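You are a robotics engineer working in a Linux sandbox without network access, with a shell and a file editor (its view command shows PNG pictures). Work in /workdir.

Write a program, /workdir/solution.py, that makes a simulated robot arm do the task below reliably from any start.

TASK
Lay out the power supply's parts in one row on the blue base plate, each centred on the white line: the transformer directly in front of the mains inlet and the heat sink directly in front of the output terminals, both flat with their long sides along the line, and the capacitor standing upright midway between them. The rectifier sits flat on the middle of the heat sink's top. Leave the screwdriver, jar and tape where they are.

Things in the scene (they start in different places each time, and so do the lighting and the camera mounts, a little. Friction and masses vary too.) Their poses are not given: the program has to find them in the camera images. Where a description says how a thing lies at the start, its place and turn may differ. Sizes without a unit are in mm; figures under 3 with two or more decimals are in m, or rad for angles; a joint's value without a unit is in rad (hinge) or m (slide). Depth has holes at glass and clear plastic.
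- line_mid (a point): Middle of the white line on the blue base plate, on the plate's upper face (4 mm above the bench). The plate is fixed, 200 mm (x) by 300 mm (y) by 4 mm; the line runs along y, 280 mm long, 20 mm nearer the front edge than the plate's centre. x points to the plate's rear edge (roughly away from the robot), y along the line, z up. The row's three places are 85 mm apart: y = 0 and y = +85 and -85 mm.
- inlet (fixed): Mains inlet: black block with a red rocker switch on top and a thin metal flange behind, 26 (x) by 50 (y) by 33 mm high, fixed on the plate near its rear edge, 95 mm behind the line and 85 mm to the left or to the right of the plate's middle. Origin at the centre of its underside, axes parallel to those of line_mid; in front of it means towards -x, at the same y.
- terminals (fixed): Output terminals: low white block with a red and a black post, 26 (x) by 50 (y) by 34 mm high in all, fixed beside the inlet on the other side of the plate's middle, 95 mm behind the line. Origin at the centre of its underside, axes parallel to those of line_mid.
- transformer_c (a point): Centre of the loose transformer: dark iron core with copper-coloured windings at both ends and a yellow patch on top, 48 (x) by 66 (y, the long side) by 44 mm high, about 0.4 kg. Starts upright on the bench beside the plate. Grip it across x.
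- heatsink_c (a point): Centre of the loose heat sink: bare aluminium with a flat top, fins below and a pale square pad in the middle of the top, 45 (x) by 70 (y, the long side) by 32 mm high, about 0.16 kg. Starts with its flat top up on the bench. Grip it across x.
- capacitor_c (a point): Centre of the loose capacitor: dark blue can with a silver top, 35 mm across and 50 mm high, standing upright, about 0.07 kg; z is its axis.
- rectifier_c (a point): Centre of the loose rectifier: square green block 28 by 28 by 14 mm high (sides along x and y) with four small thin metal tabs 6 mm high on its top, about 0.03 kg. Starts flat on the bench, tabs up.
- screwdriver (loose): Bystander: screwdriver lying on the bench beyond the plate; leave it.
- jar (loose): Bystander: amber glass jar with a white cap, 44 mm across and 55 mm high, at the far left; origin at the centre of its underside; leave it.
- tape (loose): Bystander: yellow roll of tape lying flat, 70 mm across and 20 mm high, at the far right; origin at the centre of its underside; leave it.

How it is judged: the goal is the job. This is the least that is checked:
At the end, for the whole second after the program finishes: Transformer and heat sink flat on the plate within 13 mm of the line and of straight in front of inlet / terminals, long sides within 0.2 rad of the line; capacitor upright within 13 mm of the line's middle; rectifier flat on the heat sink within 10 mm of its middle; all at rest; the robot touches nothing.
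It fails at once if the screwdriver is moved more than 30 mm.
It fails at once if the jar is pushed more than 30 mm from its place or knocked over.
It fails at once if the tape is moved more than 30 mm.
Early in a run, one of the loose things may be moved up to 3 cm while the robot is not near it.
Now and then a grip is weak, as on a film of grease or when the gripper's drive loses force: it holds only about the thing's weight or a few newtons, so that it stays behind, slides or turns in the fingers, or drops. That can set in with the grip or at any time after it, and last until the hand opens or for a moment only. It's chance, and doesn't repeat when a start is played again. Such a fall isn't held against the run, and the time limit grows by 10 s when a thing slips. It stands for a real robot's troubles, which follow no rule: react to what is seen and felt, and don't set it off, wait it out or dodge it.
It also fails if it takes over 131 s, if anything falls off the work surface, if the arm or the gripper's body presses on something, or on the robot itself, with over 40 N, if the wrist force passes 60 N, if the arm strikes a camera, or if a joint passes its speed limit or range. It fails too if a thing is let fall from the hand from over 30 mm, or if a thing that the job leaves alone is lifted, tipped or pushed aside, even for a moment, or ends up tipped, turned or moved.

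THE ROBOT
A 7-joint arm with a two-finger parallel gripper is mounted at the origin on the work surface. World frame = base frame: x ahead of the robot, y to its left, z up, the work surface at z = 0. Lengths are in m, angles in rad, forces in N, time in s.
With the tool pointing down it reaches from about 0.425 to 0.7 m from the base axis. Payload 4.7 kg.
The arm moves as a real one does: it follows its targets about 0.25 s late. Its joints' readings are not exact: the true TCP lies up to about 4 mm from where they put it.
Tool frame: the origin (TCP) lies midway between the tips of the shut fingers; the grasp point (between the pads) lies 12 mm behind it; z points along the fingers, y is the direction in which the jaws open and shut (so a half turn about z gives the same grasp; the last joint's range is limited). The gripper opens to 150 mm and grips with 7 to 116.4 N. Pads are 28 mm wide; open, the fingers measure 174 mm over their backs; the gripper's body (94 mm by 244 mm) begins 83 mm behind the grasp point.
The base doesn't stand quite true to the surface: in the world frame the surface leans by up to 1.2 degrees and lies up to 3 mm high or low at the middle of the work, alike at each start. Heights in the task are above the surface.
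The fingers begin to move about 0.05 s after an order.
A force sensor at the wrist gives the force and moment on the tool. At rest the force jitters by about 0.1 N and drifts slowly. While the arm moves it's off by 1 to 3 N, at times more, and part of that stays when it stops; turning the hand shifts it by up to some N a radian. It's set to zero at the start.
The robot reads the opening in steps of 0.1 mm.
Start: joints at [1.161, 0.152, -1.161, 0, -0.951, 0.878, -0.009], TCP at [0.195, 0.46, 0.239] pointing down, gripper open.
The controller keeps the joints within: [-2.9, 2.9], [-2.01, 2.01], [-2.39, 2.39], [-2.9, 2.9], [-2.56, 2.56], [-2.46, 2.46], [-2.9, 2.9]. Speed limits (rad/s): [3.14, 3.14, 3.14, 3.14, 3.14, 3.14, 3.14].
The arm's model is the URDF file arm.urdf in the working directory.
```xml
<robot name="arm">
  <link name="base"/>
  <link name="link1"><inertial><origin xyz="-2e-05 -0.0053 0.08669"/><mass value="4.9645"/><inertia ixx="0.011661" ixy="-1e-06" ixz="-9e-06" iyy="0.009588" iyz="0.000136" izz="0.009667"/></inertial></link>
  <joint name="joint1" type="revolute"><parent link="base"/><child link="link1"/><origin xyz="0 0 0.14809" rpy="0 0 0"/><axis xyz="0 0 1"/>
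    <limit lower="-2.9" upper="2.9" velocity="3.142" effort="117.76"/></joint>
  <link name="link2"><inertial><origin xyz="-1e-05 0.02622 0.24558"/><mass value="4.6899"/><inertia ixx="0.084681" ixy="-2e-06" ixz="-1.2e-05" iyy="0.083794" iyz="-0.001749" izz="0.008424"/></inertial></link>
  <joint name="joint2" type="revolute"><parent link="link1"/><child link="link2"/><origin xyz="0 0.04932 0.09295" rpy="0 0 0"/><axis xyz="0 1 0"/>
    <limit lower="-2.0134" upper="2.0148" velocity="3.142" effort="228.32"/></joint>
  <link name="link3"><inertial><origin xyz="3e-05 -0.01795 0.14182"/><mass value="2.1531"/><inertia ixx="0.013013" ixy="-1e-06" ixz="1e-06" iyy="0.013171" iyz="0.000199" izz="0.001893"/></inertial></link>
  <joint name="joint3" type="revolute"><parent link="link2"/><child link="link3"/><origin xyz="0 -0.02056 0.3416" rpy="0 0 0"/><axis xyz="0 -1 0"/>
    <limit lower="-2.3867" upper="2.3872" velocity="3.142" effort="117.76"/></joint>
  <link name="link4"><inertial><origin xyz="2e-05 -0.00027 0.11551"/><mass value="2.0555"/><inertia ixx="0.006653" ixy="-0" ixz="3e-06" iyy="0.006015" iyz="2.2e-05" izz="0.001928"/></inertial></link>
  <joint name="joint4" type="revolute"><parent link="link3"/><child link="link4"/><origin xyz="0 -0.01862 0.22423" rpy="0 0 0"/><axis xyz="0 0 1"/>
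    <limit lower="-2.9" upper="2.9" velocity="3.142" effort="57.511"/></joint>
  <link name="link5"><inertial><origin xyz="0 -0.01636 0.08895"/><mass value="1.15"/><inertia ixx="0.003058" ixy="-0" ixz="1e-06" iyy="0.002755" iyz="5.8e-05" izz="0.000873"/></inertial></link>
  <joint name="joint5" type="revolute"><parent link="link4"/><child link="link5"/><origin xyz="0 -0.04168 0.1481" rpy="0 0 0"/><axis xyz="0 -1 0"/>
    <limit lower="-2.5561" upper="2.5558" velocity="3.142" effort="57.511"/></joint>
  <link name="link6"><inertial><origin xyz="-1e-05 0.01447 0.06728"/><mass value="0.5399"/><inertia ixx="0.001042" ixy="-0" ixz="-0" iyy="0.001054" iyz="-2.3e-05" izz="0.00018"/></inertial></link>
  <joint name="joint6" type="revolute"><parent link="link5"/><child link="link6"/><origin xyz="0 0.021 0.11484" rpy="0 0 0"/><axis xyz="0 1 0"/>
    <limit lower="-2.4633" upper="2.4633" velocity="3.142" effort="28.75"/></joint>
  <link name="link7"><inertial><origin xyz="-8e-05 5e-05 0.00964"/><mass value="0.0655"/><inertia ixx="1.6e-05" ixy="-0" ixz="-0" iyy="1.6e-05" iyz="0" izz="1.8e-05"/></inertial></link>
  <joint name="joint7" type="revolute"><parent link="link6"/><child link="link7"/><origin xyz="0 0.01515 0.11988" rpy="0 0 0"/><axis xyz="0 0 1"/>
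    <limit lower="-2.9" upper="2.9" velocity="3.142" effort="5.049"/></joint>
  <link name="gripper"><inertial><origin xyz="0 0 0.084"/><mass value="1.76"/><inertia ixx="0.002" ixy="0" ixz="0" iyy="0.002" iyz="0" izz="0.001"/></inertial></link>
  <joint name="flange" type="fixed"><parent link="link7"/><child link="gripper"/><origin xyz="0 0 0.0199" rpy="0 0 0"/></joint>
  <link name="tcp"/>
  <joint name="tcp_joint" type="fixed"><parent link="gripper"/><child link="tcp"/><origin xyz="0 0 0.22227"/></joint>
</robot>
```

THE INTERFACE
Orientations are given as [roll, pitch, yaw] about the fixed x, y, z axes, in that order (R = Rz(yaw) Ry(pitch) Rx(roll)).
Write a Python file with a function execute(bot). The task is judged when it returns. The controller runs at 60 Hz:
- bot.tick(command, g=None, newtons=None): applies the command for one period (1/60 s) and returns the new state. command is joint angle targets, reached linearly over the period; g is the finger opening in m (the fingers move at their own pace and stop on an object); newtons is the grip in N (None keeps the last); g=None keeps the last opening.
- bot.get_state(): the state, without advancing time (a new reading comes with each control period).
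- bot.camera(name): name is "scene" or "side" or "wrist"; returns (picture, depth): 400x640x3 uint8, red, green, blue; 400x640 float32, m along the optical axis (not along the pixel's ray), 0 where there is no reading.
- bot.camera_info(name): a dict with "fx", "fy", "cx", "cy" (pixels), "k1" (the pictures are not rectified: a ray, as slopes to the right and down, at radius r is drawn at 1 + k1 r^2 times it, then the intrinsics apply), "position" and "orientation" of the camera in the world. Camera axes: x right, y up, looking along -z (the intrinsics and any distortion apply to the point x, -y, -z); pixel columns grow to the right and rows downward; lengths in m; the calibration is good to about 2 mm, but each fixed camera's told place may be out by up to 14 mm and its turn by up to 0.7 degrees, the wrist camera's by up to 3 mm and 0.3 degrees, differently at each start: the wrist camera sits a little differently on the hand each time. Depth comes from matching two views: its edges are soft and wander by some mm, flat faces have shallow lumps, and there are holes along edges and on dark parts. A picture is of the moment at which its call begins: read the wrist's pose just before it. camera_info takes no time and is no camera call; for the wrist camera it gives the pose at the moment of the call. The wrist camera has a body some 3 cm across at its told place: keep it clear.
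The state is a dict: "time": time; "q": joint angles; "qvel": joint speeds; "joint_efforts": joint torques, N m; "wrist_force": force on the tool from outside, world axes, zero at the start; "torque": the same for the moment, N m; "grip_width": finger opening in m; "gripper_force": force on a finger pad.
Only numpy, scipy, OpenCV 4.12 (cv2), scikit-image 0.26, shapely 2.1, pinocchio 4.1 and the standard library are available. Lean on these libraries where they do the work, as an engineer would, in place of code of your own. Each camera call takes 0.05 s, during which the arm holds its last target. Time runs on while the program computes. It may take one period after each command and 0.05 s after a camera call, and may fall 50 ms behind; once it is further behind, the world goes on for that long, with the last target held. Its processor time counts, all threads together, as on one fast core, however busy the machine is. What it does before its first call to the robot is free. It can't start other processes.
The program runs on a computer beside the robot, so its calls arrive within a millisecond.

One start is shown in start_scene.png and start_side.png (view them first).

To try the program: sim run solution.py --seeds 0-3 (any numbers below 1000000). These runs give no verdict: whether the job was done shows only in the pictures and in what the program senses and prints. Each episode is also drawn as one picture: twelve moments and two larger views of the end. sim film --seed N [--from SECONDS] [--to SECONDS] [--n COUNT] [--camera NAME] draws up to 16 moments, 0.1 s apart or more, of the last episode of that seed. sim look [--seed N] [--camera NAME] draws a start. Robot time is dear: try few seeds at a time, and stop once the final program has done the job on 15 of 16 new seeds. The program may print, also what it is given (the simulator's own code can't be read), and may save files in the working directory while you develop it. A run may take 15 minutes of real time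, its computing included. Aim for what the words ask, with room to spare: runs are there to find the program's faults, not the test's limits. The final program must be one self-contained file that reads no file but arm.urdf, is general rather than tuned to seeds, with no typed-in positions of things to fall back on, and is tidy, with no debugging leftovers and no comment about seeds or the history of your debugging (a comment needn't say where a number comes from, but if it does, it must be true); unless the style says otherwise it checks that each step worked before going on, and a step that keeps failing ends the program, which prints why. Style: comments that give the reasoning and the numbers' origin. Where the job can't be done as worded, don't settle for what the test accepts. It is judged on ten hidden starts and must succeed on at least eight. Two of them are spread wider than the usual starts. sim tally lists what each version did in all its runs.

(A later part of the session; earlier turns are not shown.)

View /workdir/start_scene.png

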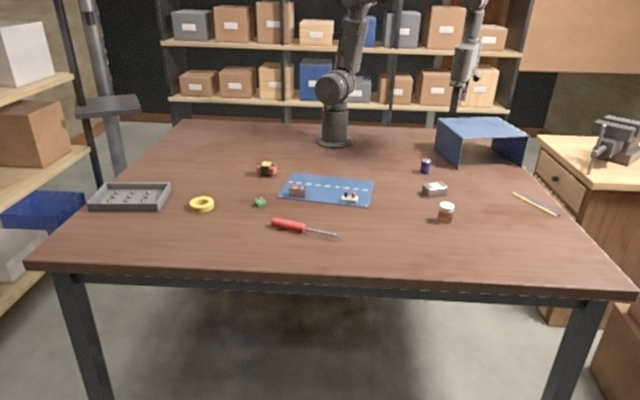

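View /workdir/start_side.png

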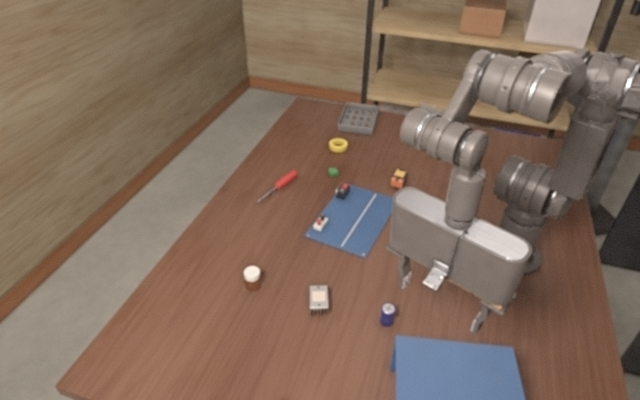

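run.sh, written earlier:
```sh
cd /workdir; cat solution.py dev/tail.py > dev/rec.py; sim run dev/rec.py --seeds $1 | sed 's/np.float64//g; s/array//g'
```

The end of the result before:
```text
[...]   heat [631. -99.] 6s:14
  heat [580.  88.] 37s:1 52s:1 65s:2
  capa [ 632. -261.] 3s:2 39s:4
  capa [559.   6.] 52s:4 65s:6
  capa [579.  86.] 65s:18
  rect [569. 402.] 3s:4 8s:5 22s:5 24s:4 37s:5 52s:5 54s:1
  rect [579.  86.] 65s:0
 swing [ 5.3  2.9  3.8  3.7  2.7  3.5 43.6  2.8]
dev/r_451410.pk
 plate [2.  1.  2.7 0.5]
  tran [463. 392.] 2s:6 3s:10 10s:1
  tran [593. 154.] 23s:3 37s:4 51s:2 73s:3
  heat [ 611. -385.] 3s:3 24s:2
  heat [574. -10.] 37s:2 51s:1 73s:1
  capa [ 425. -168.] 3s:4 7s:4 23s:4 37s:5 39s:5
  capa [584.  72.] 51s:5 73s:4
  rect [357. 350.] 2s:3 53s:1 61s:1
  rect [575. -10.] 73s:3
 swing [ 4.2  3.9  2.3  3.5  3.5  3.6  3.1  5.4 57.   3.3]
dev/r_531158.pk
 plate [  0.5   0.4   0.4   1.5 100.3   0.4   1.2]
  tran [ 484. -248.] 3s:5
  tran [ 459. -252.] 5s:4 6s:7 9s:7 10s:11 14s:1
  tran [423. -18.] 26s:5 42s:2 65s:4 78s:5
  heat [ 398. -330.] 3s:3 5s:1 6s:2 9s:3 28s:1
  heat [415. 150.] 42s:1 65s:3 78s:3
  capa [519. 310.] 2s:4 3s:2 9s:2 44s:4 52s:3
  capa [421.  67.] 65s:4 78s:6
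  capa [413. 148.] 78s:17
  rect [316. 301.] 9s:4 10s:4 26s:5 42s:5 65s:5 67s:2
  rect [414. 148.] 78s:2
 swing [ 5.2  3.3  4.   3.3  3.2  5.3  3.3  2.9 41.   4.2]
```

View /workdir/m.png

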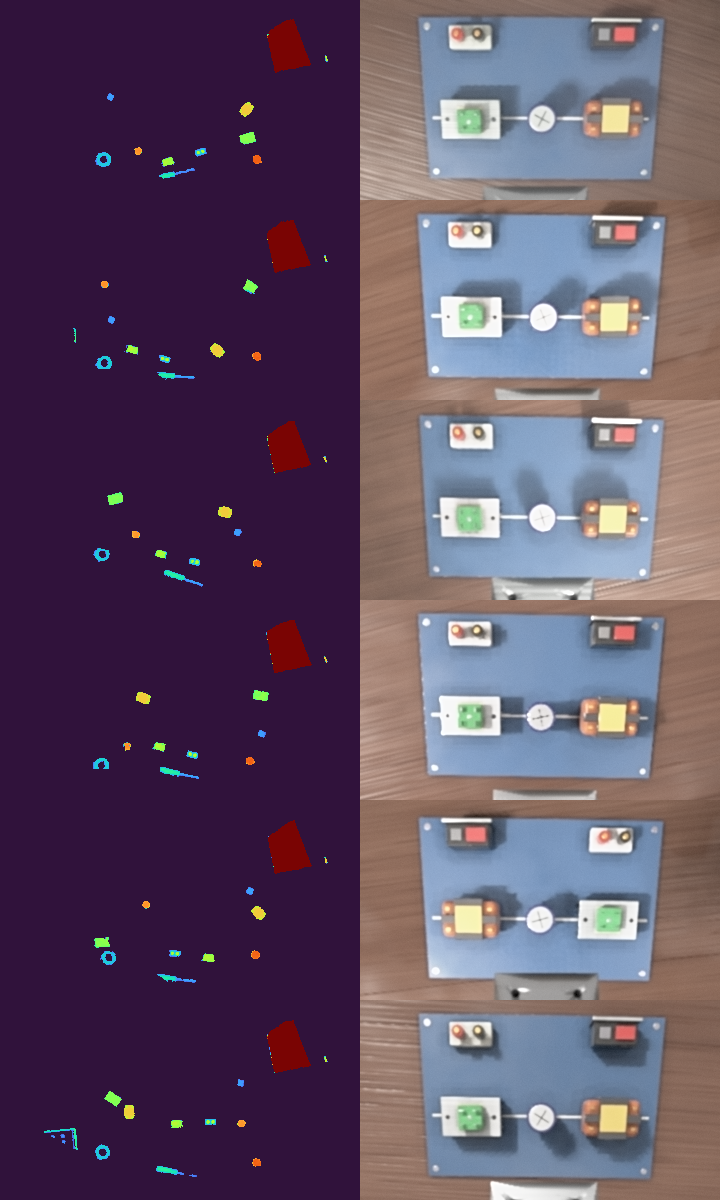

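```bash
cd /workdir; PYTHONPATH=dev python - <<'E'
from ed import *
rep('''# ------------------------------------------------------------------ the job
''','''class Crowded(Failure):
    """There is no room for the fingers beside a part."""


# ------------------------------------------------------------------ the job
''')
between('    def plan_grasp(','    def holds(','''    def plan_grasp(self, part, seen):
        """The grasp with the most room for the fingers and the least turning."""
        self.obstacles.remove(part, seen)
        symmetry = {CAPACITOR: np.pi / 12, RECTIFIER: np.pi / 2}.get(part, np.pi)
        support = max(seen.base - plane_z(self.bench, seen.xy), 0)
        options = []
        for yaw in seen.yaw + np.arange(-3 * np.pi, 3 * np.pi, symmetry):
            look = seen.xy - LOOK_AHEAD * heading(yaw)
            if max(abs(yaw - bearing(seen.xy)), abs(yaw - bearing(look))) > MAX_TURN:
                continue
            # Costs are in radians of turning.
            cost = (abs(yaw - self.arm.target[3]) + 0.7 * abs(yaw - self.place_yaw)
                    + 40 * max(0, np.linalg.norm(look) - reach_at(CLOSE_HEIGHT)))
            # A 14 mm gap on each side is twice the camera's and the arm's errors together.
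            # Beside a close neighbour, less is accepted, or the tips stay above it.
            for gap, margin, price in ((0.014, 0.012, 0), (0.009, 0.007, 4), (0.006, 0.003, 12)):
                opening = part.width + 2 * gap
                beside = self.obstacles.floor(seen.xy, yaw, opening, margin=margin) - support
                tips = max(part.tip_height, beside + 0.004) if beside > 0.006 else part.tip_height
                blocked = part.height - tips < 0.007
                price += 500 * (tips - part.tip_height)
                options.append(Grasp(blocked, cost + price, yaw, opening, tips))
        return min(options)

''')
rep('''class Job:
''','''@dataclass(order=True)
class Grasp:
    blocked: bool  # too little of the pads would touch the part
    cost: float
    yaw: float
    opening: float
    tip_height: float


class Job:
''')
between('        yaw, opening, free = self.plan','        if self.arm.lower(z, 0.06','''        grasp = self.plan_grasp(part, seen)
        if grasp.blocked:
            raise Crowded(f"there is no room for the fingers beside the {part.name}")
        self.arm.tick(grasp.opening, part.grip)
        self.travel(np.array([*seen.xy, seen.base + part.height + 0.025, grasp.yaw]))
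        self.arm.jaws(grasp.opening)
        self.arm.settle(0.003)
        z = seen.base + grasp.tip_height
''')
between('        for _ in range(4):\n            last','            self.seen[part] = seen or','''        for aside in (0, 0, 0.05, -0.05):  # stepping aside moves the glare
            last = self.seen[part]
            yaw = self.plan_grasp(part, last).yaw
            seen = self.look_at(last.xy + axes(yaw) @ (0, aside), CLOSE_HEIGHT, yaw).find(part)
''')
rep('''        reach = MAX_REACH - 0.3 * height  # the arm's reach shrinks with height
        xy = xy * min(1, reach / np.linalg.norm(xy))
''','''        xy = xy * min(1, reach_at(height) / np.linalg.norm(xy))
''')
rep("MAX_REACH = 0.73    # the elbow is nearly straight beyond this\n","")
rep('''def heading(yaw):''','''def reach_at(height):
    """How far out the hand can point down at that height with the elbow still well bent."""
    return 0.73 - 0.3 * height


def heading(yaw):''')
rep("PLATE_HEIGHT = 0.260","PLATE_HEIGHT = 0.275")
rep("misfit < 0.008 and","misfit < 0.005 and")
rep("""        # The capacitor's look-alikes, the jar and the transformer's core, score over 13 mm.
""","""        # In recorded pictures the parts, seen from above, scored up to 6 mm, and their
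        # look-alikes (the inlet, the jar, the transformer's core) 13 mm or more.
""")
rep('''            floor = np.array([self.obstacles.floor(p, a, part.width, part) for p, a in zip(xy, yaw)])
''','''            # Things on the bench get a wider berth: one may have moved since it was seen.
            margins = np.where(self.plate.covers(xy), 0.012, 0.03)
            floor = np.array([self.obstacles.floor(p, a, part.width, part, margin)
                              for p, a, margin in zip(xy, yaw, margins)])
''')
between('            if not self.transfer(part):','        for part, (offset, turn) in errors.items():','''            try:
                if not self.transfer(part):
                    continue
            except Crowded:
                # The neighbour may be another part: do those first.
                to_do.sort(key=lambda other: (other is RECTIFIER, other is part))
                if to_do[0] is part:
                    raise
                continue
            errors = self.inspect()
            if part in errors:
                self.learn_aim(errors[part][0])
            # A part already accepted gets some slack, lest mere noise send it round again.
            to_do = [p for p in PARTS if p not in errors
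                     or badness(*errors[p]) > (1.0 if p in to_do else 1.4)]
''')
rep('''@dataclass(order=True)''','''def badness(offset, turn):
    """A part's placing error as a share of what is accepted."""
    return max(np.linalg.norm(offset) / GOOD_OFFSET, abs(turn) / GOOD_TURN)


@dataclass(order=True)''')
save()
E
sh dev/run.sh 6-13 > dev/o.txt; grep -E "^seed .*:|peaks|dev/r_|False|search|Stopped|grip|slipped|touch|in place|Error" dev/o.txt | grep -v drawn| cut -c1-170
```

```text
seed 6: ran (76.51 s, 0.86 s of it while the program computed)
  peaks (forces smoothed over 0.04 s; joint_speed as a share of its limit): {'wrist_N': 8.93, 'joint_speed': 0.61}
    dev/r_537109.pk
    57.1-58.0 carry ['rectifier'] False [ 0.5572  0.2428  0.0054 -0.0659] w0.0277 g15.0 fz3.9
    rectifier: the grip failed on the way
    transformer: in place, 0.8 mm and 0.01 rad off
    heat sink: in place, 2.2 mm and 0.00 rad off
    capacitor: in place, 1.7 mm and 0.00 rad off
    rectifier: in place, 0.7 mm and 0.00 rad off
seed 7: ran (85.46 s, 0.84 s of it while the program computed)
  peaks (forces smoothed over 0.04 s; joint_speed as a share of its limit): {'wrist_N': 9.64, 'joint_speed': 0.61}
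    dev/r_316953.pk
    42.7-43.6 carry ['capacitor'] False [ 0.5027  0.3114  0.0156 -0.1357] w0.0349 g2.1 fz3.3
    capacitor: the grip failed on the way
    50.9-51.8 carry ['capacitor'] False [ 0.505   0.3171  0.0157 -0.1348] w0.0347 g6.3 fz3.6
    capacitor: the grip failed on the way
    transformer: in place, 1.9 mm and 0.00 rad off
    heat sink: in place, 3.7 mm and 0.02 rad off
    capacitor: in place, 1.3 mm and 0.00 rad off
    rectifier: in place, 2.4 mm and 0.00 rad off
seed 8: ran (80.35 s, 0.83 s of it while the program computed)
  peaks (forces smoothed over 0.04 s; joint_speed as a share of its limit): {'wrist_N': 8.7, 'joint_speed': 0.6}
    dev/r_626511.pk
    61.7-62.7 carry ['rectifier'] False [ 0.595  -0.3687  0.0087  0.917 ] w0.0279 g3.0 fz3.3
    rectifier: the grip failed on the way
    transformer: in place, 2.0 mm and 0.01 rad off
    heat sink: in place, 2.8 mm and 0.01 rad off
    capacitor: in place, 1.7 mm and 0.00 rad off
    rectifier: in place, 1.4 mm and 0.00 rad off
seed 9: ran (77.15 s, 0.77 s of it while the program computed)
  peaks (forces smoothed over 0.04 s; joint_speed as a share of its limit): {'wrist_N': 31.14, 'joint_speed': 0.59}
    dev/r_433626.pk
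    57.3-58.2 carry ['rectifier'] False [ 0.6329 -0.2131  0.008   1.0377] w0.0279 g1.6 fz3.2
    rectifier: the grip failed on the way
    transformer: in place, 0.8 mm and 0.01 rad off
    heat sink: in place, 0.5 mm and 0.01 rad off
    capacitor: in place, 1.9 mm and 0.00 rad off
    rectifier: in place, 2.2 mm and 0.00 rad off
seed 10: ran (77.53 s, 0.78 s of it while the program computed)
  peaks (forces smoothed over 0.04 s; joint_speed as a share of its limit): {'wrist_N': 11.61, 'joint_speed': 0.61}
    dev/r_392288.pk
    28.3-31.4 carry ['heat sink'] False [0.6002 0.0378 0.0383 1.368 ] w0.0449 g25.0 fz4.3
    heat sink: the grip failed on the way
    transformer: in place, 3.1 mm and 0.01 rad off
    heat sink: in place, 5.8 mm and 0.02 rad off
    capacitor: in place, 3.4 mm and 0.00 rad off
    rectifier: in place, 4.0 mm and 0.00 rad off
seed 11: ran (73.19 s, 0.68 s of it while the program computed)
  peaks (forces smoothed over 0.04 s; joint_speed as a share of its limit): {'wrist_N': 8.77, 'joint_speed': 0.63}
    dev/r_360776.pk
    transformer: in place, 1.0 mm and 0.00 rad off
    heat sink: in place, 1.8 mm and 0.02 rad off
    capacitor: in place, 0.8 mm and 0.00 rad off
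    rectifier: in place, 3.6 mm and 0.00 rad off
seed 12: ran (85.01 s, 0.64 s of it while the program computed)
  peaks (forces smoothed over 0.04 s; joint_speed as a share of its limit): {'wrist_N': 9.41, 'joint_speed': 0.64}
    dev/r_554448.pk
    28.7-29.5 carry ['heat sink'] False [ 0.4212 -0.3182  0.0157  1.7512] w0.0449 g7.8 fz4.0
    heat sink: the grip failed on the way
    66.4-67.4 carry ['rectifier'] False [ 0.6873 -0.1871  0.0098 -0.0516] w0.0278 g15.0 fz3.5
    rectifier: the grip failed on the way
    transformer: in place, 2.6 mm and 0.01 rad off
    heat sink: in place, 2.6 mm and 0.02 rad off
    capacitor: in place, 1.4 mm and 0.00 rad off
    rectifier: in place, 0.4 mm and 0.00 rad off
seed 13: ran (71.02 s, 0.7 s of it while the program computed)
  peaks (forces smoothed over 0.04 s; joint_speed as a share of its limit): {'wrist_N': 9.06, 'joint_speed': 0.61}
    dev/r_571074.pk
    transformer: in place, 2.7 mm and 0.00 rad off
    heat sink: in place, 1.9 mm and 0.01 rad off
    capacitor: in place, 0.6 mm and 0.00 rad off
    rectifier: in place, 2.7 mm and 0.00 rad off
```

```bash
cd /workdir; python - <<'E'
import pickle,glob,os,numpy as np
for f in sorted(glob.glob('dev/r_*.pk'),key=os.path.getmtime):
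    r=pickle.load(open(f,'rb'))
    for k,t0,t1 in r['ev']:
        if k=='carry':
            L=[l[1] for l in r['log'] if t0<=l[1]['time']<=t1];g=np.array([s['gripper_force'] for s in L]);low=g<0.6*g[0]
            if low.any():print(f,round(t0,1),'low from %.2f to %.2f of %.2f'%(np.argmax(low)/60,np.nonzero(low)[0][-1]/60,t1-t0),g[np.argmax(low)-2:][:40:2].round(1))
E
python dev/lg.py 433626 57.2 61.5 5; grep -A32 "^seed 10:" dev/o.txt | cut -c1-220
```

```text
dev/r_451410.pk 55.9 low from 0.07 to 0.83 of 0.83 [15.   8.5  3.3  2.5  2.4  2.3  2.3  2.3  2.3  2.3  2.3  2.3  2.3  2.3
  2.3  2.3  2.3  2.3  2.3  2.3]
dev/r_531158.pk 46.6 low from 0.08 to 0.87 of 0.87 [15.   8.3  3.5  2.8  2.6  2.6  2.6  2.6  2.6  2.6  2.6  2.6  2.6  2.6
  2.6  2.6  2.6  2.6  2.6  2.6]
dev/r_537109.pk 57.1 low from 0.42 to 0.83 of 0.87 [15.   6.4  2.8  2.3  2.2  2.2  2.1  2.1  2.1  2.1  2.1  2.1  2.1  2.1
 15. ]
dev/r_626511.pk 61.7 low from 0.40 to 0.95 of 0.95 [15.   6.4  3.6  3.1  3.   3.   3.   3.   3.   3.   3.   3.   3.   3.
  3.   3.   3.   3. ]
dev/r_433626.pk 57.3 low from 0.08 to 0.90 of 0.90 [15.   8.5  2.8  1.8  1.7  1.6  1.6  1.6  1.6  1.6  1.6  1.6  1.6  1.6
  1.6  1.6  1.6  1.6  1.6  1.6]
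dev/r_316953.pk 42.7 low from 0.08 to 0.87 of 0.87 [15.   8.3  3.1  2.3  2.2  2.1  2.1  2.1  2.1  2.1  2.1  2.1  2.1  2.1
  2.1  2.1  2.1  2.1  2.1  2.1]
dev/r_316953.pk 50.9 low from 0.57 to 0.90 of 0.90 [15.   7.8  6.7  6.4  6.4  6.4  6.4  6.4  6.3  6.3  6.3  6.3]
dev/r_392288.pk 28.3 low from 2.70 to 2.75 of 3.07 [24.7 13.3 11.4 25.  25.  25.  25.  25.  25.  25.  25.  25.  25. ]
dev/r_554448.pk 28.7 low from 0.12 to 0.85 of 0.85 [25.  12.   8.6  8.   7.8  7.8  7.8  7.8  7.8  7.8  7.8  7.8  7.8  7.8
  7.8  7.8  7.8  7.8  7.8  7.8]
dev/r_554448.pk 66.4 low from 0.10 to 0.88 of 0.98 [15.   6.4  3.2  2.7  2.6  2.6  2.6  2.6  2.6  2.6  2.6  2.6  2.6  2.6
  2.6  2.6  2.6  2.6  2.6  2.6]
57.21 [ 633.3 -213.     3. ] [ 633.4 -212.8    3.2] [ 0.1 -0.1  2.6] [13.4 16.3 -3.8] 32.1 0.0
57.29 [ 633.3 -213.     3. ] [ 633.4 -212.8    3.2] [ 0.1 -0.1  2.9] [ 3.  19.9 -8.4] 27.9 15.0
57.38 [ 633.3 -213.     3. ] [ 633.3 -213.1    3.2] [ 0.2 -0.1  3.1] [ 69.8  -4.3 -10.3] 27.9 15.0
57.46 [ 633.3 -213.     9. ] [ 633.3 -213.2    3.2] [ 0.2 -0.4  2.9] [  0.1 -13.1  -7.3] 27.9 2.8
57.54 [ 633.3 -213.     9. ] [ 633.3 -213.2    3.2] [ 0.1 -0.3  2.7] [ 3.2 -6.9 -4.8] 27.9 1.6
57.62 [ 633.3 -213.     9. ] [ 633.3 -213.2    3.2] [ 0.1 -0.4  2.6] [  4.9  -2.  -10.2] 27.9 1.6
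57.71 [ 633.3 -213.     9. ] [ 632.9 -213.1    3.2] [-0.1  0.   2.8] [ -1.9 -22.6  -3.2] 27.9 1.6
57.79 [ 633.3 -213.     9. ] [ 632.2 -212.8    3.2] [-0.1 -0.2  2.8] [ -5.4 -11.9  -7.8] 27.9 1.6
57.88 [ 633.3 -213.     9. ] [ 631.5 -212.6    3.1] [0.1 0.1 2.7] [ -6.8 -22.8  -2.2] 27.9 1.6
57.96 [ 633.3 -213.     9. ] [ 631.2 -212.5    3.6] [-0.5  0.2  2.3] [20.3 17.9 -2.6] 27.9 1.6
58.04 [ 633.3 -213.     9. ] [ 631.8 -212.7    5.3] [-0.2 -0.4  2.1] [ 28.   27.2 -11.7] 27.9 1.6
58.12 [ 633.3 -213.     9. ] [ 632.6 -213.     6.9] [-0.1 -0.4  2.5] [  5.4  19.7 -12.9] 27.9 1.6
58.21 [ 633.3 -213.     9. ] [ 632.9 -213.1    7.8] [-0.3 -0.1  2.1] [ 7.  22.3 -5.8] 27.9 1.6
58.29 [ 633.3 -213.     9. ] [ 633.  -213.1    8.3] [-0.2  0.1  1.8] [13.6 13.1  2.2] 27.9 8.0
58.38 [ 633.3 -213.     9. ] [ 633.1 -213.1    8.6] [-0.1  0.2  2.2] [ 6.5 18.9 -1. ] 27.9 8.0
58.46 [ 633.3 -213.     9.3] [ 633.1 -213.1    8.8] [-0.1  0.2  2.1] [ 6.4 21.   7.8] 27.9 8.0
58.54 [ 633.3 -213.    11.1] [ 633.1 -213.2    8.9] [-0.2  0.3  2.1] [ 7.2 16.7  3.7] 27.9 8.0
58.62 [ 633.3 -213.    12.2] [ 633.  -213.1    9.3] [-0.3  0.5  1.8] [ 8.5 22.9  4.6] 27.9 8.0
58.71 [ 633.3 -213.    12.2] [ 633.1 -213.1   10.3] [0.2 0.2 2.7] [ 7.1 20.9 -0.1] 27.9 8.0
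58.79 [ 633.3 -213.    12.2] [ 633.3 -213.2   11.3] [-0.3 -0.1  2.4] [ 8.3 13.1 -1.3] 27.9 8.0
58.88 [ 633.3 -213.    12.1] [ 633.3 -213.2   11.8] [-0.1  0.2  2.1] [10.2 24.4  4.2] 27.9 8.0
58.96 [ 633.3 -213.    11.5] [ 633.2 -213.2   11.9] [-0.4  0.1  1.8] [ 7.5 27.6  3.5] 27.9 8.0
59.04 [ 633.3 -213.    10.9] [ 633.2 -213.2   11.9] [-0.4  0.1  1.9] [ 8.2 25.4  9.8] 27.9 8.0
59.12 [ 633.3 -213.    10.2] [ 633.2 -213.2   11.9] [-0.3  0.1  1.8] [12.8 19.3  2.1] 27.9 8.0
59.21 [ 633.3 -213.     9.5] [ 633.2 -213.2   11.9] [-0.2  0.1  1.9] [ 4.4 18.7 -1.8] 27.9 8.0
59.29 [ 633.3 -213.     8.9] [ 633.2 -213.2   11.9] [-0.3  0.   1.9] [ 4.9 20.3 -3.3] 27.9 8.0
59.38 [ 633.3 -213.     8.2] [ 633.2 -213.2   11.9] [-0.3  0.2  1.9] [11.  20.3  1. ] 27.9 8.0
59.46 [ 633.3 -213.     7.5] [ 633.2 -213.2   11.9] [-0.3  0.1  1.9] [ 9.7 20.4  9.2] 27.9 8.0
59.54 [ 633.3 -213.     6.9] [ 633.8 -213.4   11.9] [-0.1 -0.1  1.7] [-1.2 15.5 -2.7] 27.9 8.0
59.62 [ 633.3 -213.     6.2] [ 634.4 -213.6   12. ] [-0.2  0.3  1.8] [ 2.5 19.4 -2. ] 27.9 8.0
59.71 [ 633.3 -213.     5.5] [ 634.9 -213.7   11.9] [-0.3  0.4  2. ] [12.4 27.7  2.7] 27.9 8.0
59.79 [ 633.3 -213.     4.9] [ 635.5 -214.    11.8] [0.4 0.2 2.5] [ 6.6  0.6 -1. ] 27.9 8.0
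59.88 [ 633.3 -213.     4.2] [ 635.1 -213.8    9.9] [0.  0.1 2.3] [3.2 5.4 1.9] 27.9 8.0
59.96 [ 633.3 -213.     3.5] [ 634.1 -213.5    7.7] [-0.4  0.   2.6] [-6.1 16.3 -1.2] 27.9 8.0
60.04 [ 633.3 -213.     2.9] [ 634.1 -213.4    6.5] [-0.1  0.5  3.3] [-0.9 15.5  1.4] 27.9 8.0
60.12 [ 633.3 -213.     2.2] [ 634.1 -213.3    5.2] [-0.1  0.2  3. ] [-19.6 -18.7  -7. ] 27.9 8.0
60.21 [ 633.3 -213.     1.5] [ 634.2 -213.     4.1] [ 0.2 -0.1  3.2] [-18.5 -52.8  -5.2] 27.9 8.0
60.29 [ 633.3 -213.     0.9] [ 633.9 -213.     3.2] [ 0.2 -0.7  3.6] [-26.4 -52.9  -4.7] 27.9 8.0
60.38 [ 633.3 -213.     0.2] [ 633.7 -212.9    2.3] [ 0.2 -0.5  3.5] [-11.7 -58.   -8.7] 27.9 8.0
60.46 [ 633.3 -213.    -0.5] [ 633.6 -212.9    1.5] [-0.2 -0.4  3.5] [-41.4 -56.9  -0.8] 27.9 8.0
60.54 [ 633.3 -213.    -1.1] [ 633.5 -212.8    0.8] [-0.  -0.2  3.4] [-30.9 -57.6  -6.9] 27.9 8.0
60.62 [ 633.3 -213.    -1.8] [ 633.5 -212.8    0.1] [0.1 0.  3.4] [-37.6 -55.   -2.4] 27.9 8.0
60.71 [ 633.3 -213.     0. ] [ 633.6 -212.9    0. ] [-0.7 -0.1  7.8] [-39.5  -4.8  -8.2] 27.9 10.9
60.79 [ 633.3 -213.     0. ] [ 633.1 -212.5    0. ] [-0.4  1.5  9.3] [ 517.1 -140.7   41.2] 30.4 3.0
60.88 [ 633.3 -213.     0. ] [ 627.3 -208.9    0.4] [-17.7   7.1  25.3] [1231.2 3434.7  -53.1] 44.5 11.3
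60.96 [ 633.3 -213.     0. ] [ 626.4 -208.1    0.4] [-15.4   3.9  23.6] [ 720.5 3199.9  -73.4] 46.7 10.5
61.04 [ 633.3 -213.     0. ] [ 626.5 -208.4    0.4] [-13.4   5.4  23. ] [1144.5 2895.   -50.3] 46.3 10.3
61.12 [ 633.3 -213.     0. ] [ 626.4 -208.     0.5] [-15.5   4.8  23.6] [ 840.8 3259.2 -108.5] 46.8 10.5
61.21 [ 633.3 -213.     0. ] [ 626.4 -208.1    0.5] [-14.9   5.4  23.1] [1071.7 3115.6  -51.5] 46.8 10.5
61.29 [ 633.3 -213.     0. ] [ 626.4 -208.1    0.4] [-14.6   5.6  23.2] [1145.9 3027.5  -35.4] 46.7 10.4
61.38 [ 633.3 -213.     0. ] [ 626.4 -208.1    0.4] [-14.8   5.7  23.2] [1139.4 3036.9  -36.9] 46.7 10.5
61.46 [ 633.3 -213.     3. ] [ 626.4 -208.1    0.5] [-14.9   5.4  23.2] [1130.6 3077.3  -43.3] 46.7 10.5
seed 10: ran (77.53 s, 0.78 s of it while the program computed)
  peaks (forces smoothed over 0.04 s; joint_speed as a share of its limit): {'wrist_N': 11.61, 'joint_speed': 0.61}
  printed:
    dev/r_392288.pk
    0.0-4.8 survey [] Plate(xy=([ 0.5841, -0.0387]), yaw=(-0.2046443555385773))
    4.8-6.4 measure_plate [] None [ 0.5108 -0.024   0.2759 -0.202 ] w0.1500 g0.0 fz5.3
    6.4-8.4 measure_aim [] [1.3054 6.6146] [ 0.6079 -0.0179  0.1136  1.3649] w0.1500 g0.0 fz5.0
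    8.4-10.1 locate ['transformer'] Sighting(xy=([0.4129, 0.2352]), yaw=(0.38348087469151726), base=(-0.008225312419048038), misfit=(0.0009715210815370717))
    10.1-13.2 pick ['transformer'] True [0.4121 0.2354 0.006  0.3835] w0.0480 g44.7 fz5.6
    13.2-17.6 carry ['transformer'] True [ 0.5645 -0.1284  0.0516  1.3703] w0.0480 g44.7 fz3.9
    17.6-19.7 set_down ['transformer', 0.0132] True [ 0.565  -0.1291  0.014   1.3683] w0.0481 g15.5 fz8.7
    21.3-23.0 inspect [] {'transformer': (([-2. ,  2.8]), -0.023)}
    23.0-25.1 locate ['heat sink'] Sighting(xy=([0.6141, 0.1979]), yaw=(1.2528586071980217), base=(-0.007938846165878245), misfit=(0.0014118686376708989))
    25.1-28.3 pick ['heat sink'] True [0.6146 0.1981 0.0013 1.2528] w0.0449 g24.9 fz5.7
    28.3-31.4 carry ['heat sink'] False [0.6002 0.0378 0.0383 1.368 ] w0.0449 g25.0 fz4.3
    heat sink: the grip failed on the way
    31.4-33.0 set_down ['heat sink', 0.0072] True [0.6    0.0371 0.0102 1.3685] w0.0450 g8.0 fz6.4
    34.5-35.6 locate ['heat sink'] Sighting(xy=([0.5948, 0.0371]), yaw=(1.3607280328575089), base=(-0.00224769398375654), misfit=(0.00203994175026799))
    35.6-38.7 pick ['heat sink'] True [0.5956 0.0373 0.007  1.3608] w0.0450 g24.8 fz6.7
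    38.7-40.9 carry ['heat sink'] True [0.5988 0.0374 0.0386 1.3689] w0.0450 g24.8 fz4.2
    40.9-42.9 set_down ['heat sink', 0.0071] True [0.6001 0.0369 0.0069 1.3682] w0.0452 g8.0 fz8.2
    44.5-46.2 inspect [] {'transformer': (([-2.4,  2.9]), -0.015), 'heat sink': (([-2.1,  0.4]), -0.01)}
    46.2-48.1 locate ['capacitor'] Sighting(xy=([ 0.4251, -0.3844]), yaw=(2.1378334454083934), base=(-0.0008533806866395516), misfit=(0.003423993694546816))
    48.1-51.1 pick ['capacitor'] True [ 0.4253 -0.3845  0.0164  0.044 ] w0.0346 g15.0 fz5.2
    51.1-55.9 carry ['capacitor'] True [ 0.5825 -0.0462  0.0568  1.3692] w0.0346 g15.0 fz4.1
    55.9-58.0 set_down ['capacitor', 0.0157] True [ 0.5834 -0.0467  0.0167  1.3682] w0.0347 g8.0 fz8.3
    59.6-61.3 inspect [] {'transformer': (([-2.3,  3.4]), -0.012), 'heat sink': (([-1.8, -0.2]), -0.01), 'capacitor': (([-2.1, -1. ]), 0.0)}
    61.3-63.6 locate ['rectifier'] Sighting(xy=([ 0.4561, -0.222 ]), yaw=(2.6157962573690696), base=(-0.003670777365642164), misfit=(0.001303609848022462))
    63.6-66.3 pick ['rectifier'] True [ 0.4563 -0.222   0.0005  1.045 ] w0.0279 g15.0 fz5.3
    66.3-70.3 carry ['rectifier'] True [0.5983 0.037  0.0534 1.3686] w0.0279 g15.0 fz4.5
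    70.3-72.2 set_down ['rectifier', 0.0343] True [0.6001 0.0365 0.0333 1.3685] w0.0279 g8.4 fz7.5
    74.3-76.1 inspect [] {'transformer': (([-1.3,  2.9]), -0.011), 'heat sink': (([5.8, 0. ]), -0.02), 'capacitor': (([-2.5, -2.2]), 0.0), 'rectifier': (([ 2.6, -3.1]), 0.0)}
    transformer: in place, 3.1 mm and 0.01 rad off
```

```bash
cd /workdir; PYTHONPATH=dev python - <<'E'
from ed import *
rep("0.007, 0.004, 15.0)","0.007, 0.005, 15.0)")
rep("MAX_TRIES = 4","MAX_TRIES = 5")
rep('''    def let_go(self, part):
        """Open the hand, as far as the neighbours allow, and draw it up clear of the part."""
''','''    def let_go(self, part, base):
        """Open the hand, as far as the neighbours allow, and draw it up clear of the part."""
        touch = self.arm.pose()[2]
        if touch < base + 0.007:
            # The tips may rest on the surface under the part. Opening would jam them
            # or drag that surface along, so they first come up by a millimetre.
            self.arm.move([self.arm.at_height(touch + 0.0025)], ramp=0.1)
            self.arm.settle(0.0015)
''')
rep('''no good grip")
            self.let_go(part)''','''no good grip")
            self.let_go(part, seen.base)''')
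rep('''            self.let_go(part)
''','''            self.let_go(part, base)
''')
rep('''        if not lost() and self.arm.lower(z + 0.004, 0.05,''','''        near = min(z + 0.004, self.arm.target[2])
        if not lost() and self.arm.lower(near, 0.05,''')
rep('''        stopped = (self.arm.rise(route[0, 2], 0.10, must_stop)
                   or self.arm.move(route, CARRY_SPEED, must_stop))
''','''        if not self.arm.rise(route[0, 2], 0.10, must_stop):
            self.arm.move(route, CARRY_SPEED, must_stop)
''')
rep("        return not stopped\n","        return np.linalg.norm(self.arm.target[:2] - end[:2]) < 0.002\n")
rep('''            base = plane_z(self.bench, self.arm.target) + PLATE_THICKNESS
''','''            self.deadline += SLIP_ALLOWANCE
            here = self.arm.target[:2]
            base = plane_z(self.bench, here) + PLATE_THICKNESS * self.plate.covers(here)
''')
rep("TIME_LIMIT = 131.0\n","TIME_LIMIT = 131.0\nSLIP_ALLOWANCE = 10.0\n")
rep("        self.aim_samples = 0\n","        self.aim_samples = 0\n        self.deadline = TIME_LIMIT\n")
rep("> TIME_LIMIT - TRY","> self.deadline - TRY")
save()
E
rm dev/r_*.pk; sh dev/run.sh 9-10 > dev/o.txt;  sh dev/run.sh 14-19 >> dev/o.txt; grep -E "^seed .*:|peaks|dev/r_|False|search|Stopped|grip|slipped|touch|in place|Error" dev/o.txt | grep -v drawn| cut -c1-170
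```

```text
seed 9: ran (74.55 s, 0.52 s of it while the program computed)
  peaks (forces smoothed over 0.04 s; joint_speed as a share of its limit): {'wrist_N': 9.16, 'joint_speed': 0.59}
    dev/r_433626.pk
    13.0-14.8 carry ['transformer'] False [0.4922 0.3554 0.048  2.5973] w0.0004 g0.0 fz7.8
    transformer: the grip failed on the way
    14.8-14.9 set_down ['transformer', 0.0071] False [0.492  0.3553 0.0485 2.5973] w0.0004 g0.0 fz2.8
    transformer: slipped out of the hand
    transformer: in place, 1.2 mm and 0.00 rad off
    heat sink: in place, 2.1 mm and 0.04 rad off
    capacitor: in place, 3.5 mm and 0.00 rad off
    rectifier: in place, 1.1 mm and 0.00 rad off
seed 10: ran (69.08 s, 0.47 s of it while the program computed)
  peaks (forces smoothed over 0.04 s; joint_speed as a share of its limit): {'wrist_N': 8.31, 'joint_speed': 0.61}
    dev/r_392288.pk
    transformer: in place, 2.4 mm and 0.01 rad off
    heat sink: in place, 3.0 mm and 0.04 rad off
    capacitor: in place, 1.5 mm and 0.00 rad off
    rectifier: in place, 1.2 mm and 0.00 rad off
seed 14: ran (74.45 s, 0.78 s of it while the program computed)
  peaks (forces smoothed over 0.04 s; joint_speed as a share of its limit): {'wrist_N': 8.79, 'joint_speed': 0.65}
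    dev/r_640370.pk
    9.7-11.9 search ['transformer'] Sighting(xy=([ 0.6254, -0.3304]), yaw=(1.5990944852521773), base=(0.0011291028061620745), misfit=(0.003064289700415543)) [ 0.5465 -0.2
    transformer: in place, 1.1 mm and 0.01 rad off
    heat sink: in place, 1.7 mm and 0.01 rad off
    capacitor: in place, 1.8 mm and 0.00 rad off
    rectifier: in place, 1.7 mm and 0.00 rad off
seed 15: ran (74.58 s, 0.82 s of it while the program computed)
  peaks (forces smoothed over 0.04 s; joint_speed as a share of its limit): {'wrist_N': 8.51, 'joint_speed': 0.62}
    dev/r_304070.pk
    transformer: in place, 3.1 mm and 0.00 rad off
    heat sink: in place, 3.5 mm and 0.02 rad off
    capacitor: in place, 2.6 mm and 0.00 rad off
    rectifier: in place, 2.0 mm and 0.00 rad off
seed 16: ran (67.69 s, 0.69 s of it while the program computed)
  peaks (forces smoothed over 0.04 s; joint_speed as a share of its limit): {'wrist_N': 8.3, 'joint_speed': 0.61}
    dev/r_581414.pk
    transformer: in place, 2.8 mm and 0.01 rad off
    heat sink: in place, 4.0 mm and 0.01 rad off
    capacitor: in place, 0.7 mm and 0.00 rad off
    rectifier: in place, 0.6 mm and 0.00 rad off
seed 17: ran (79.05 s, 0.68 s of it while the program computed)
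  peaks (forces smoothed over 0.04 s; joint_speed as a share of its limit): {'wrist_N': 15.97, 'joint_speed': 0.6}
    dev/r_496742.pk
    43.4-47.3 carry ['capacitor'] False [ 0.5232 -0.0318  0.061   1.3551] w0.0346 g15.0 fz5.0
    capacitor: the grip failed on the way
    transformer: in place, 0.9 mm and 0.00 rad off
    heat sink: in place, 2.9 mm and 0.00 rad off
    capacitor: in place, 2.7 mm and 0.00 rad off
    rectifier: in place, 1.1 mm and 0.00 rad off
seed 18: ran (69.94 s, 0.69 s of it while the program computed)
  peaks (forces smoothed over 0.04 s; joint_speed as a share of its limit): {'wrist_N': 9.11, 'joint_speed': 0.63}
    dev/r_429586.pk
    transformer: in place, 1.8 mm and 0.01 rad off
    heat sink: in place, 3.0 mm and 0.00 rad off
    capacitor: in place, 1.2 mm and 0.00 rad off
    rectifier: in place, 1.0 mm and 0.00 rad off
seed 19: ran (74.22 s, 0.73 s of it while the program computed)
  peaks (forces smoothed over 0.04 s; joint_speed as a share of its limit): {'wrist_N': 8.53, 'joint_speed': 0.61}
    dev/r_448519.pk
    transformer: in place, 4.1 mm and 0.00 rad off
    heat sink: in place, 2.6 mm and 0.01 rad off
    capacitor: in place, 2.5 mm and 0.00 rad off
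    rectifier: in place, 2.9 mm and 0.00 rad off
```

```bash
cd /workdir; cat > dev/t4.py <<'E'
import sys;sys.path.insert(0,'.')
import solution as S
from solution import *
S.print=lambda *a:None
np.set_printoptions(precision=3,suppress=True)
class B:
    def __init__(s):s.s=dict(q=np.array([1.161,0.152,-1.161,0,-0.951,0.878,-0.009]),time=0,wrist_force=np.zeros(3),grip_width=.15,gripper_force=99);s.Q=[];s.w=0
    def get_state(s):return s.s
    def tick(s,c,g,n):
        s.Q.append(c);s.s=dict(s.s,q=c,time=s.s['time']+DT)
        if g is not None:s.s['grip_width']=max(g,s.w)
        return s.s
    def camera_info(s,n):return 0
    def camera(s,n):return 0,0
class V:
    def __init__(s,*a):pass
    def find(s,p):return j.seen[p]
    def blue_sheet(s):return None
S.View=V;Obstacles.update=lambda s,v:None
rng=np.random.default_rng(int(sys.argv[1]));A=[]
for k in range(40):
    b=B();j=Job(b);j.plate=Plate(np.array([rng.uniform(.36,.68),rng.uniform(-.18,.18)]),rng.uniform(-.6,.6));j.plate_z=np.array([0,0,.004]);j.inlet_side=rng.choice([-1,1])
    for p in PARTS:j.seen[p]=Sighting(rng.uniform(.36,.78)*heading(rng.uniform(.3,1)*rng.choice([-1,1])),rng.uniform(0,3.14),0,0)
    try:
        j.inspect();j.measure_aim()
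        for p in PARTS:b.w=p.width;s=j.seen[p];j.transfer(p);j.inspect()
    except Failure as f:print(k,f,p.name,s.xy,np.linalg.norm(s.xy),b.Q[-1])
    A.append(np.array(b.Q))
print(np.vstack(A).min(0),np.vstack(A).max(0),np.max([np.abs(np.diff(q,axis=0)).max(0)*60 for q in A],axis=0))
E
for i in 1 2 3; do OMP_NUM_THREADS=1 python dev/t4.py $i & done; wait; sed -n '/^# -* the work/,$p' solution.py
```

```text
[-1.209 -0.48  -2.073 -0.    -1.196  0.385 -2.528] [ 1.167  1.086 -0.305  0.    -0.424  1.318  1.948] [1.59  1.381 1.694 0.    0.848 1.161 2.198]
[-1.153 -0.456 -1.996 -0.    -1.197  0.399 -2.639] [ 1.161  1.07  -0.342  0.    -0.453  1.279  1.71 ] [1.601 1.328 1.602 0.    0.758 1.033 2.2  ]
[-1.203 -0.54  -2.037 -0.    -1.2    0.395 -2.56 ] [ 1.161  1.089 -0.307  0.    -0.427  1.314  1.801] [1.687 1.382 1.694 0.    0.846 1.159 2.197]
# ------------------------------------------------------------------ the work

def badness(offset, turn):
    """A part's placing error as a share of what is accepted."""
    return max(np.linalg.norm(offset) / GOOD_OFFSET, abs(turn) / GOOD_TURN)


@dataclass(order=True)
class Grasp:
    blocked: bool  # too little of the pads would touch the part
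    cost: float
    yaw: float
    opening: float
    tip_height: float


class Job:
    def __init__(self, bot):
        self.obstacles = Obstacles()
        self.bot = bot
        self.arm = Arm(bot)
        self.bench = np.zeros(3)
        self.plate = None
        self.plate_z = None     # plane of the plate's upper face
        self.inlet_side = None
        self.seen = {}          # part -> where it was last seen or let go
        self.aim_error = np.zeros(2)
        self.aim_samples = 0
        self.deadline = TIME_LIMIT

    # ---- looking

    def travel(self, pose):
        """Take the empty hand to a pose, over whatever is in the way."""
        start = self.arm.target
        opening = max(self.arm.state["grip_width"], 0.08)
        line = np.linspace(start, pose, 16)
        clear = np.array([plane_z(self.bench, p) + self.obstacles.floor(p[:2], p[3], opening)
                          for p in line]) + 0.02
        if (line[:, 2] >= clear).all():
            self.arm.move([pose])
        else:
            raised = np.array([start, pose])
            raised[:, 2] = np.maximum(raised[:, 2], clear.max() + 0.01)
            self.arm.move(raised)

    def look_from(self, xy, height, yaw):
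        xy = xy * min(1, reach_at(height) / np.linalg.norm(xy))
        self.travel(np.array([*xy, height, yaw]))
        self.arm.settle(0.003)
        info = self.bot.camera_info("wrist")
        view = View(info, *self.bot.camera("wrist"), self.arm.pose(), self.plate)
        self.obstacles.update(view)
        return view

    def look_at(self, xy, height, yaw):
        return self.look_from(xy - LOOK_AHEAD * heading(yaw), height, yaw)

    def survey_views(self):
        for radius, angle in SURVEY:
            yield self.look_from(radius * heading(angle), SURVEY_HEIGHT, angle)

    def survey(self):
        """Find the bench's plane and, roughly, the parts. Returns the plate, roughly."""
        ground, plate, plate_misfit = [], None, np.inf
        for view in self.survey_views():
            ground.append(view.ground)
            candidate, misfit = view.find_plate()
            if misfit < plate_misfit:
                plate, plate_misfit = candidate, misfit
            for part in PARTS:
                seen = view.find(part)
                if seen and (part not in self.seen or seen.misfit < self.seen[part].misfit):
                    self.seen[part] = seen
            missing = [part.name for part in PARTS if part not in self.seen]
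            missing += [] if plate else ["base plate"]
            if len(ground) >= 3 and not missing:
                self.bench = fit_plane(np.vstack(ground))
                self.arm.square_to(self.bench)
                return plate
        raise Failure("not found on the bench: " + ", ".join(missing))

    def measure_plate(self, plate):
        """Fix the line and the inlet's side from above; step aside if glare spoils the view."""
        for aside, rise in ((0, 0), (0, 0.06), (0.12, 0.06), (-0.12, 0.06)):
            view = self.look_at(plate.world(LINE_TO_CENTRE, aside), PLATE_HEIGHT + rise, plate.yaw)
            found, misfit = view.find_plate()
            plate = found or plate
            self.inlet_side = view.inlet_side(plate)
            if misfit < 0.005 and self.inlet_side:
                self.plate = plate
                self.plate_z = fit_plane(view.points[view.blue_sheet()][::10])
                return
        raise Failure("the plate's outline and the inlet's side could not be made out")

    def measure_aim(self):
        """Find how far the plate seems shifted when seen the way parts are seen for gripping.

        The camera's and the joints' errors shift it by up to some 7 mm between the
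        two views. Aiming at the plate as seen from close by, with the hand turned as
        for placing, cancels the like error made in gripping the part.
        """
        end = PLATE_SIZE[1] / 2
        view = self.look_at(self.plate.world(LINE_TO_CENTRE, end - 0.03), CLOSE_HEIGHT, self.place_yaw)
        pixels = view.blue_sheet()
        if pixels is not None:
            x, y = self.plate.local(view.project(pixels, PLATE_THICKNESS)).T
            if abs(np.ptp(x) - PLATE_SIZE[0]) < 0.005:
                shift = ((x.min() + x.max()) / 2 - LINE_TO_CENTRE, y.max() - end)
                self.learn_aim(-axes(self.plate.yaw) @ shift)

    def locate(self, part):
        """Measure the part from straight above, searching wider if it is not where it was."""
        for aside in (0, 0, 0.05, -0.05):  # stepping aside moves the glare
            last = self.seen[part]
            yaw = self.plan_grasp(part, last).yaw
            seen = self.look_at(last.xy + axes(yaw) @ (0, aside), CLOSE_HEIGHT, yaw).find(part)
            self.seen[part] = seen or self.search(part)
            if seen and np.linalg.norm(seen.xy - last.xy) < 0.04:
                return seen
        raise Failure(f"the {part.name} could not be measured from close by")

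    def search(self, part):
        xy = self.seen[part].xy
        seen = self.look_at(xy, PLATE_HEIGHT, bearing(xy)).find(part)
        seen = seen or next(filter(None, (view.find(part) for view in self.survey_views())), None)
        if not seen:
            raise Failure(f"the {part.name} is nowhere to be seen standing upright")
        return seen

    # ---- handling

    @property
    def place_yaw(self):
        """Jaws across the line, where no neighbour is in their way.

        Of the two such yaws it is always the same one, so that the camera's
        mounting error shifts all the parts alike and can be learnt.
        """
        return self.plate.yaw + np.pi / 2

    def plan_grasp(self, part, seen):
        """The grasp with the most room for the fingers and the least turning."""
        self.obstacles.remove(part, seen)
        symmetry = {CAPACITOR: np.pi / 12, RECTIFIER: np.pi / 2}.get(part, np.pi)
        support = max(seen.base - plane_z(self.bench, seen.xy), 0)
        options = []
        for yaw in seen.yaw + np.arange(-3 * np.pi, 3 * np.pi, symmetry):
            look = seen.xy - LOOK_AHEAD * heading(yaw)
            if max(abs(yaw - bearing(seen.xy)), abs(yaw - bearing(look))) > MAX_TURN:
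                continue
            # Costs are in radians of turning.
            cost = (abs(yaw - self.arm.target[3]) + 0.7 * abs(yaw - self.place_yaw)
                    + 40 * max(0, np.linalg.norm(look) - reach_at(CLOSE_HEIGHT)))
            # A 14 mm gap on each side is twice the camera's and the arm's errors together.
            # Beside a close neighbour, less is accepted, or the tips stay above it.
            for gap, margin, price in ((0.014, 0.012, 0), (0.009, 0.007, 4), (0.006, 0.003, 12)):
                opening = part.width + 2 * gap
                beside = self.obstacles.floor(seen.xy, yaw, opening, margin=margin) - support
                tips = max(part.tip_height, beside + 0.004) if beside > 0.006 else part.tip_height
                blocked = part.height - tips < 0.007
                price += 500 * (tips - part.tip_height)
                options.append(Grasp(blocked, cost + price, yaw, opening, tips))
        return min(options)

    def holds(self, part):
        """The jaws are at the part's width and press as they should."""
        state = self.arm.state
        return abs(state["grip_width"] - part.width) < 0.004 and state["gripper_force"] > 0.5 * part.grip

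    def lost(self, part):
        """The jaws are shut, or closing on nothing."""
        width = self.arm.state["grip_width"]
        return width < SHUT or (width < part.width - 0.004 and self.arm.state["gripper_force"] < 0.1)

    def pick(self, part, seen):
        """Close the hand on the part. True if the grip is good."""
        grasp = self.plan_grasp(part, seen)
        if grasp.blocked:
            raise Crowded(f"there is no room for the fingers beside the {part.name}")
        self.arm.tick(grasp.opening, part.grip)
        self.travel(np.array([*seen.xy, seen.base + part.height + 0.025, grasp.yaw]))
        self.arm.jaws(grasp.opening)
        self.arm.settle(0.003)
        z = seen.base + grasp.tip_height
        if self.arm.lower(z, 0.06, self.arm.steady_push() + 2 * FORCE_ERROR):
            # Near the bottom this is the bench; higher up, a finger has landed on something.
            self.arm.move([self.arm.at_height(self.arm.target[2] + 0.002)], ramp=0.15)
            self.arm.settle()
            if self.arm.target[2] > z + 0.008:
                return False
        self.arm.jaws(0.0, part.grip)
        return self.holds(part)

    def plan_carry(self, part, end):
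        """Waypoints to above the end pose: low, and round things rather than over them.

        A part that slips out then falls about a centimetre onto a level surface.
        """
        start = self.arm.target
        shares = np.linspace(0, 1, 25)
        place = self.plate.local(end[:2])[1]
        side = np.sign(self.plate.local(start[:2])[1])
        detours = [[]] + [[self.plate.world(-front, y) for y in ys] for front in (0.075, 0.11)
                          for ys in ([place], [side * 0.13, place])]
        routes = []
        for detour in detours:
            corners = np.array([start[:2], *detour, end[:2]])
            run = np.append(0, np.cumsum(np.linalg.norm(np.diff(corners, axis=0), axis=1)))
            way = shares * run[-1]
            xy = np.column_stack([np.interp(way, run, column) for column in corners.T])
            yaw = start[3] + (end[3] - start[3]) * np.minimum(1, shares / 0.8)
            # Things on the bench get a wider berth: one may have moved since it was seen.
            margins = np.where(self.plate.covers(xy), 0.012, 0.03)
            floor = np.array([self.obstacles.floor(p, a, part.width, part, margin)
                              for p, a, margin in zip(xy, yaw, margins)])
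            floor = np.maximum(floor, part.height + PLATE_THICKNESS) + 0.008
            # Be up 20 mm before each obstacle, and climb and sink at 45 degrees.
            height = (floor - np.maximum(0, np.abs(way - way[:, None]) - 0.02)).max(axis=1)
            # Each 10 mm of mean fall weighs as much as the way's whole length.
            cost = run[-1] * (1 + (height.mean() - part.height) / 0.01)
            if not detour or np.linalg.norm(xy, axis=1).min() > 0.33:  # keep off the arm's own base
                routes.append((cost, np.column_stack([xy, plane_z(self.bench, xy) + height, yaw])))
        return min(routes, key=lambda route: route[0])[1]

    def carry(self, part, end):
        """Lift the part and take it above the end pose. False if the grip failed on the way."""
        def must_stop():
            if self.holds(part):
                return False
            # A failing grip is given up at the first spot where the part can stand.
            target = self.arm.target
            free = self.obstacles.floor(target[:2], target[3], part.width + 0.02, part) <= part.height
            return free or self.lost(part)

        route = self.plan_carry(part, end)
        if not self.arm.rise(route[0, 2], 0.10, must_stop):
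            self.arm.move(route, CARRY_SPEED, must_stop)
        self.arm.settle(0.0015)
        return np.linalg.norm(self.arm.target[:2] - end[:2]) < 0.002

    def set_down(self, part, z):
        """Lower the part until it is felt to stand, which should be with the TCP at z.

        False if it left the hand before that.
        """
        def lost():
            return self.lost(part)

        # A part that has slid down lands early. In a light grip it slides back up,
        # which bounds the force while the lagging arm comes to a stop.
        self.arm.tick(newtons=max(8.0, 4 * part.weight))
        standing = self.arm.steady_push() + part.weight + FORCE_ERROR
        near = min(z + 0.004, self.arm.target[2])
        if not lost() and self.arm.lower(near, 0.05, standing + FORCE_ERROR, 0.006, lost):
            self.arm.steady_push(0.2)
        # The slow stage finds the surface, or confirms a touch felt in the fast one.
        if not lost() and not self.arm.lower(z - 0.012, 0.008, standing, abort=lost):
            print(f"{part.name}: no touch was felt on setting it down")
        return not lost()

    def let_go(self, part, base):
        """Open the hand, as far as the neighbours allow, and draw it up clear of the part."""
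        touch = self.arm.pose()[2]
        if touch < base + 0.007:
            # The tips may rest on the surface under the part. Opening would jam them
            # or drag that surface along, so they first come up by a millimetre.
            self.arm.move([self.arm.at_height(touch + 0.0025)], ramp=0.1)
            self.arm.settle(0.0015)
        hand, width = self.arm.target, max(self.arm.state["grip_width"], part.width)
        height = hand[2] - plane_z(self.bench, hand)
        roomy = self.obstacles.floor(hand[:2], hand[3], width + 0.032, margin=0.006) <= height + 0.003
        self.arm.jaws(width + (0.032 if roomy else 0.014))
        self.arm.rise(hand[2] + part.height + 0.015, 0.15)

    def transfer(self, part):
        """One try at taking the part to its place. True if it went without mishap."""
        seen = self.locate(part)
        if not self.pick(part, seen):
            print(f"{part.name}: no good grip")
            self.let_go(part, seen.base)
            return False
        # The jaws centre the part across; along them and in height it stays as it was.
        hand = self.arm.pose()
        ahead = (seen.xy - hand[:2]) @ heading(hand[3])
        tip_height = hand[2] - seen.base
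        xy, base = self.goal(part)
        end = np.array([*(xy - self.aim_error - ahead * heading(self.place_yaw)),
                        base + tip_height, self.place_yaw])
        arrived = self.carry(part, end)
        if not arrived:
            print(f"{part.name}: the grip failed on the way")
            self.deadline += SLIP_ALLOWANCE
            here = self.arm.target[:2]
            base = plane_z(self.bench, here) + PLATE_THICKNESS * self.plate.covers(here)
        self.seen[part] = Sighting(self.arm.target[:2], self.arm.target[3], base, np.inf)
        if self.set_down(part, base + tip_height):
            self.let_go(part, base)
            return arrived
        print(f"{part.name}: slipped out of the hand")
        # The fingertips may rest on the fallen part: opening them now would drag it.
        self.arm.rise(self.arm.target[2] + 0.05, 0.15)
        return False

    # ---- checking

    def goal(self, part):
        """Where the middle of the part's underside belongs, as xy and z."""
        if part is RECTIFIER:
            sink = self.seen[HEAT_SINK]
            return sink.xy, sink.base + HEAT_SINK.height
        side = {TRANSFORMER: self.inlet_side, CAPACITOR: 0, HEAT_SINK: -self.inlet_side}[part]
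        xy = self.plate.world(0, side * PITCH)
        return xy, plane_z(self.plate_z, xy)

    def inspect(self):
        """Look at the plate. Returns offset and turn of each part that stands at its right level."""
        view = self.look_at(self.plate.world(LINE_TO_CENTRE, 0), PLATE_HEIGHT, self.plate.yaw)
        errors = {}
        for part in PARTS:
            seen = view.find(part)
            if seen:
                self.seen[part] = seen
                xy, base = self.goal(part)
                turn = wrap(seen.yaw - self.place_yaw, np.pi) if part.length > part.width else 0.0
                if abs(seen.base - base) < 0.005:
                    errors[part] = seen.xy - xy, turn
        return errors

    def learn_aim(self, offset):
        """Fold a miss into the running mean that the next placing is aimed off by."""
        if np.linalg.norm(offset) < 0.012:  # more than calibration explains is a mishap
            self.aim_samples += 1
            self.aim_error += offset / self.aim_samples

    def run(self):
        self.measure_plate(self.survey())
        self.measure_aim()
        tries = dict.fromkeys(PARTS, 0)
        to_do = list(PARTS)
        while to_do:
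            part = to_do[0]
            if tries[part] == MAX_TRIES:
                raise Failure(f"the {part.name} is not in place after {MAX_TRIES} tries")
            if self.arm.state["time"] > self.deadline - TRY_TIME:
                raise Failure(f"no time is left for the {part.name}")
            tries[part] += 1
            try:
                if not self.transfer(part):
                    continue
            except Crowded:
                # The neighbour may be another part: do those first.
                to_do.sort(key=lambda other: (other is RECTIFIER, other is part))
                if to_do[0] is part:
                    raise
                continue
            errors = self.inspect()
            if part in errors:
                self.learn_aim(errors[part][0])
            # A part already accepted gets some slack, lest mere noise send it round again.
            to_do = [p for p in PARTS if p not in errors
                     or badness(*errors[p]) > (1.0 if p in to_do else 1.4)]
        for part, (offset, turn) in errors.items():
            print(f"{part.name}: in place, {1000 * np.linalg.norm(offset):.1f} mm"
                  f" and {abs(turn):.2f} rad off")


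def execute(bot):
    try:
        Job(bot).run()
    except Failure as failure:
        print(f"Stopped: {failure}")
```

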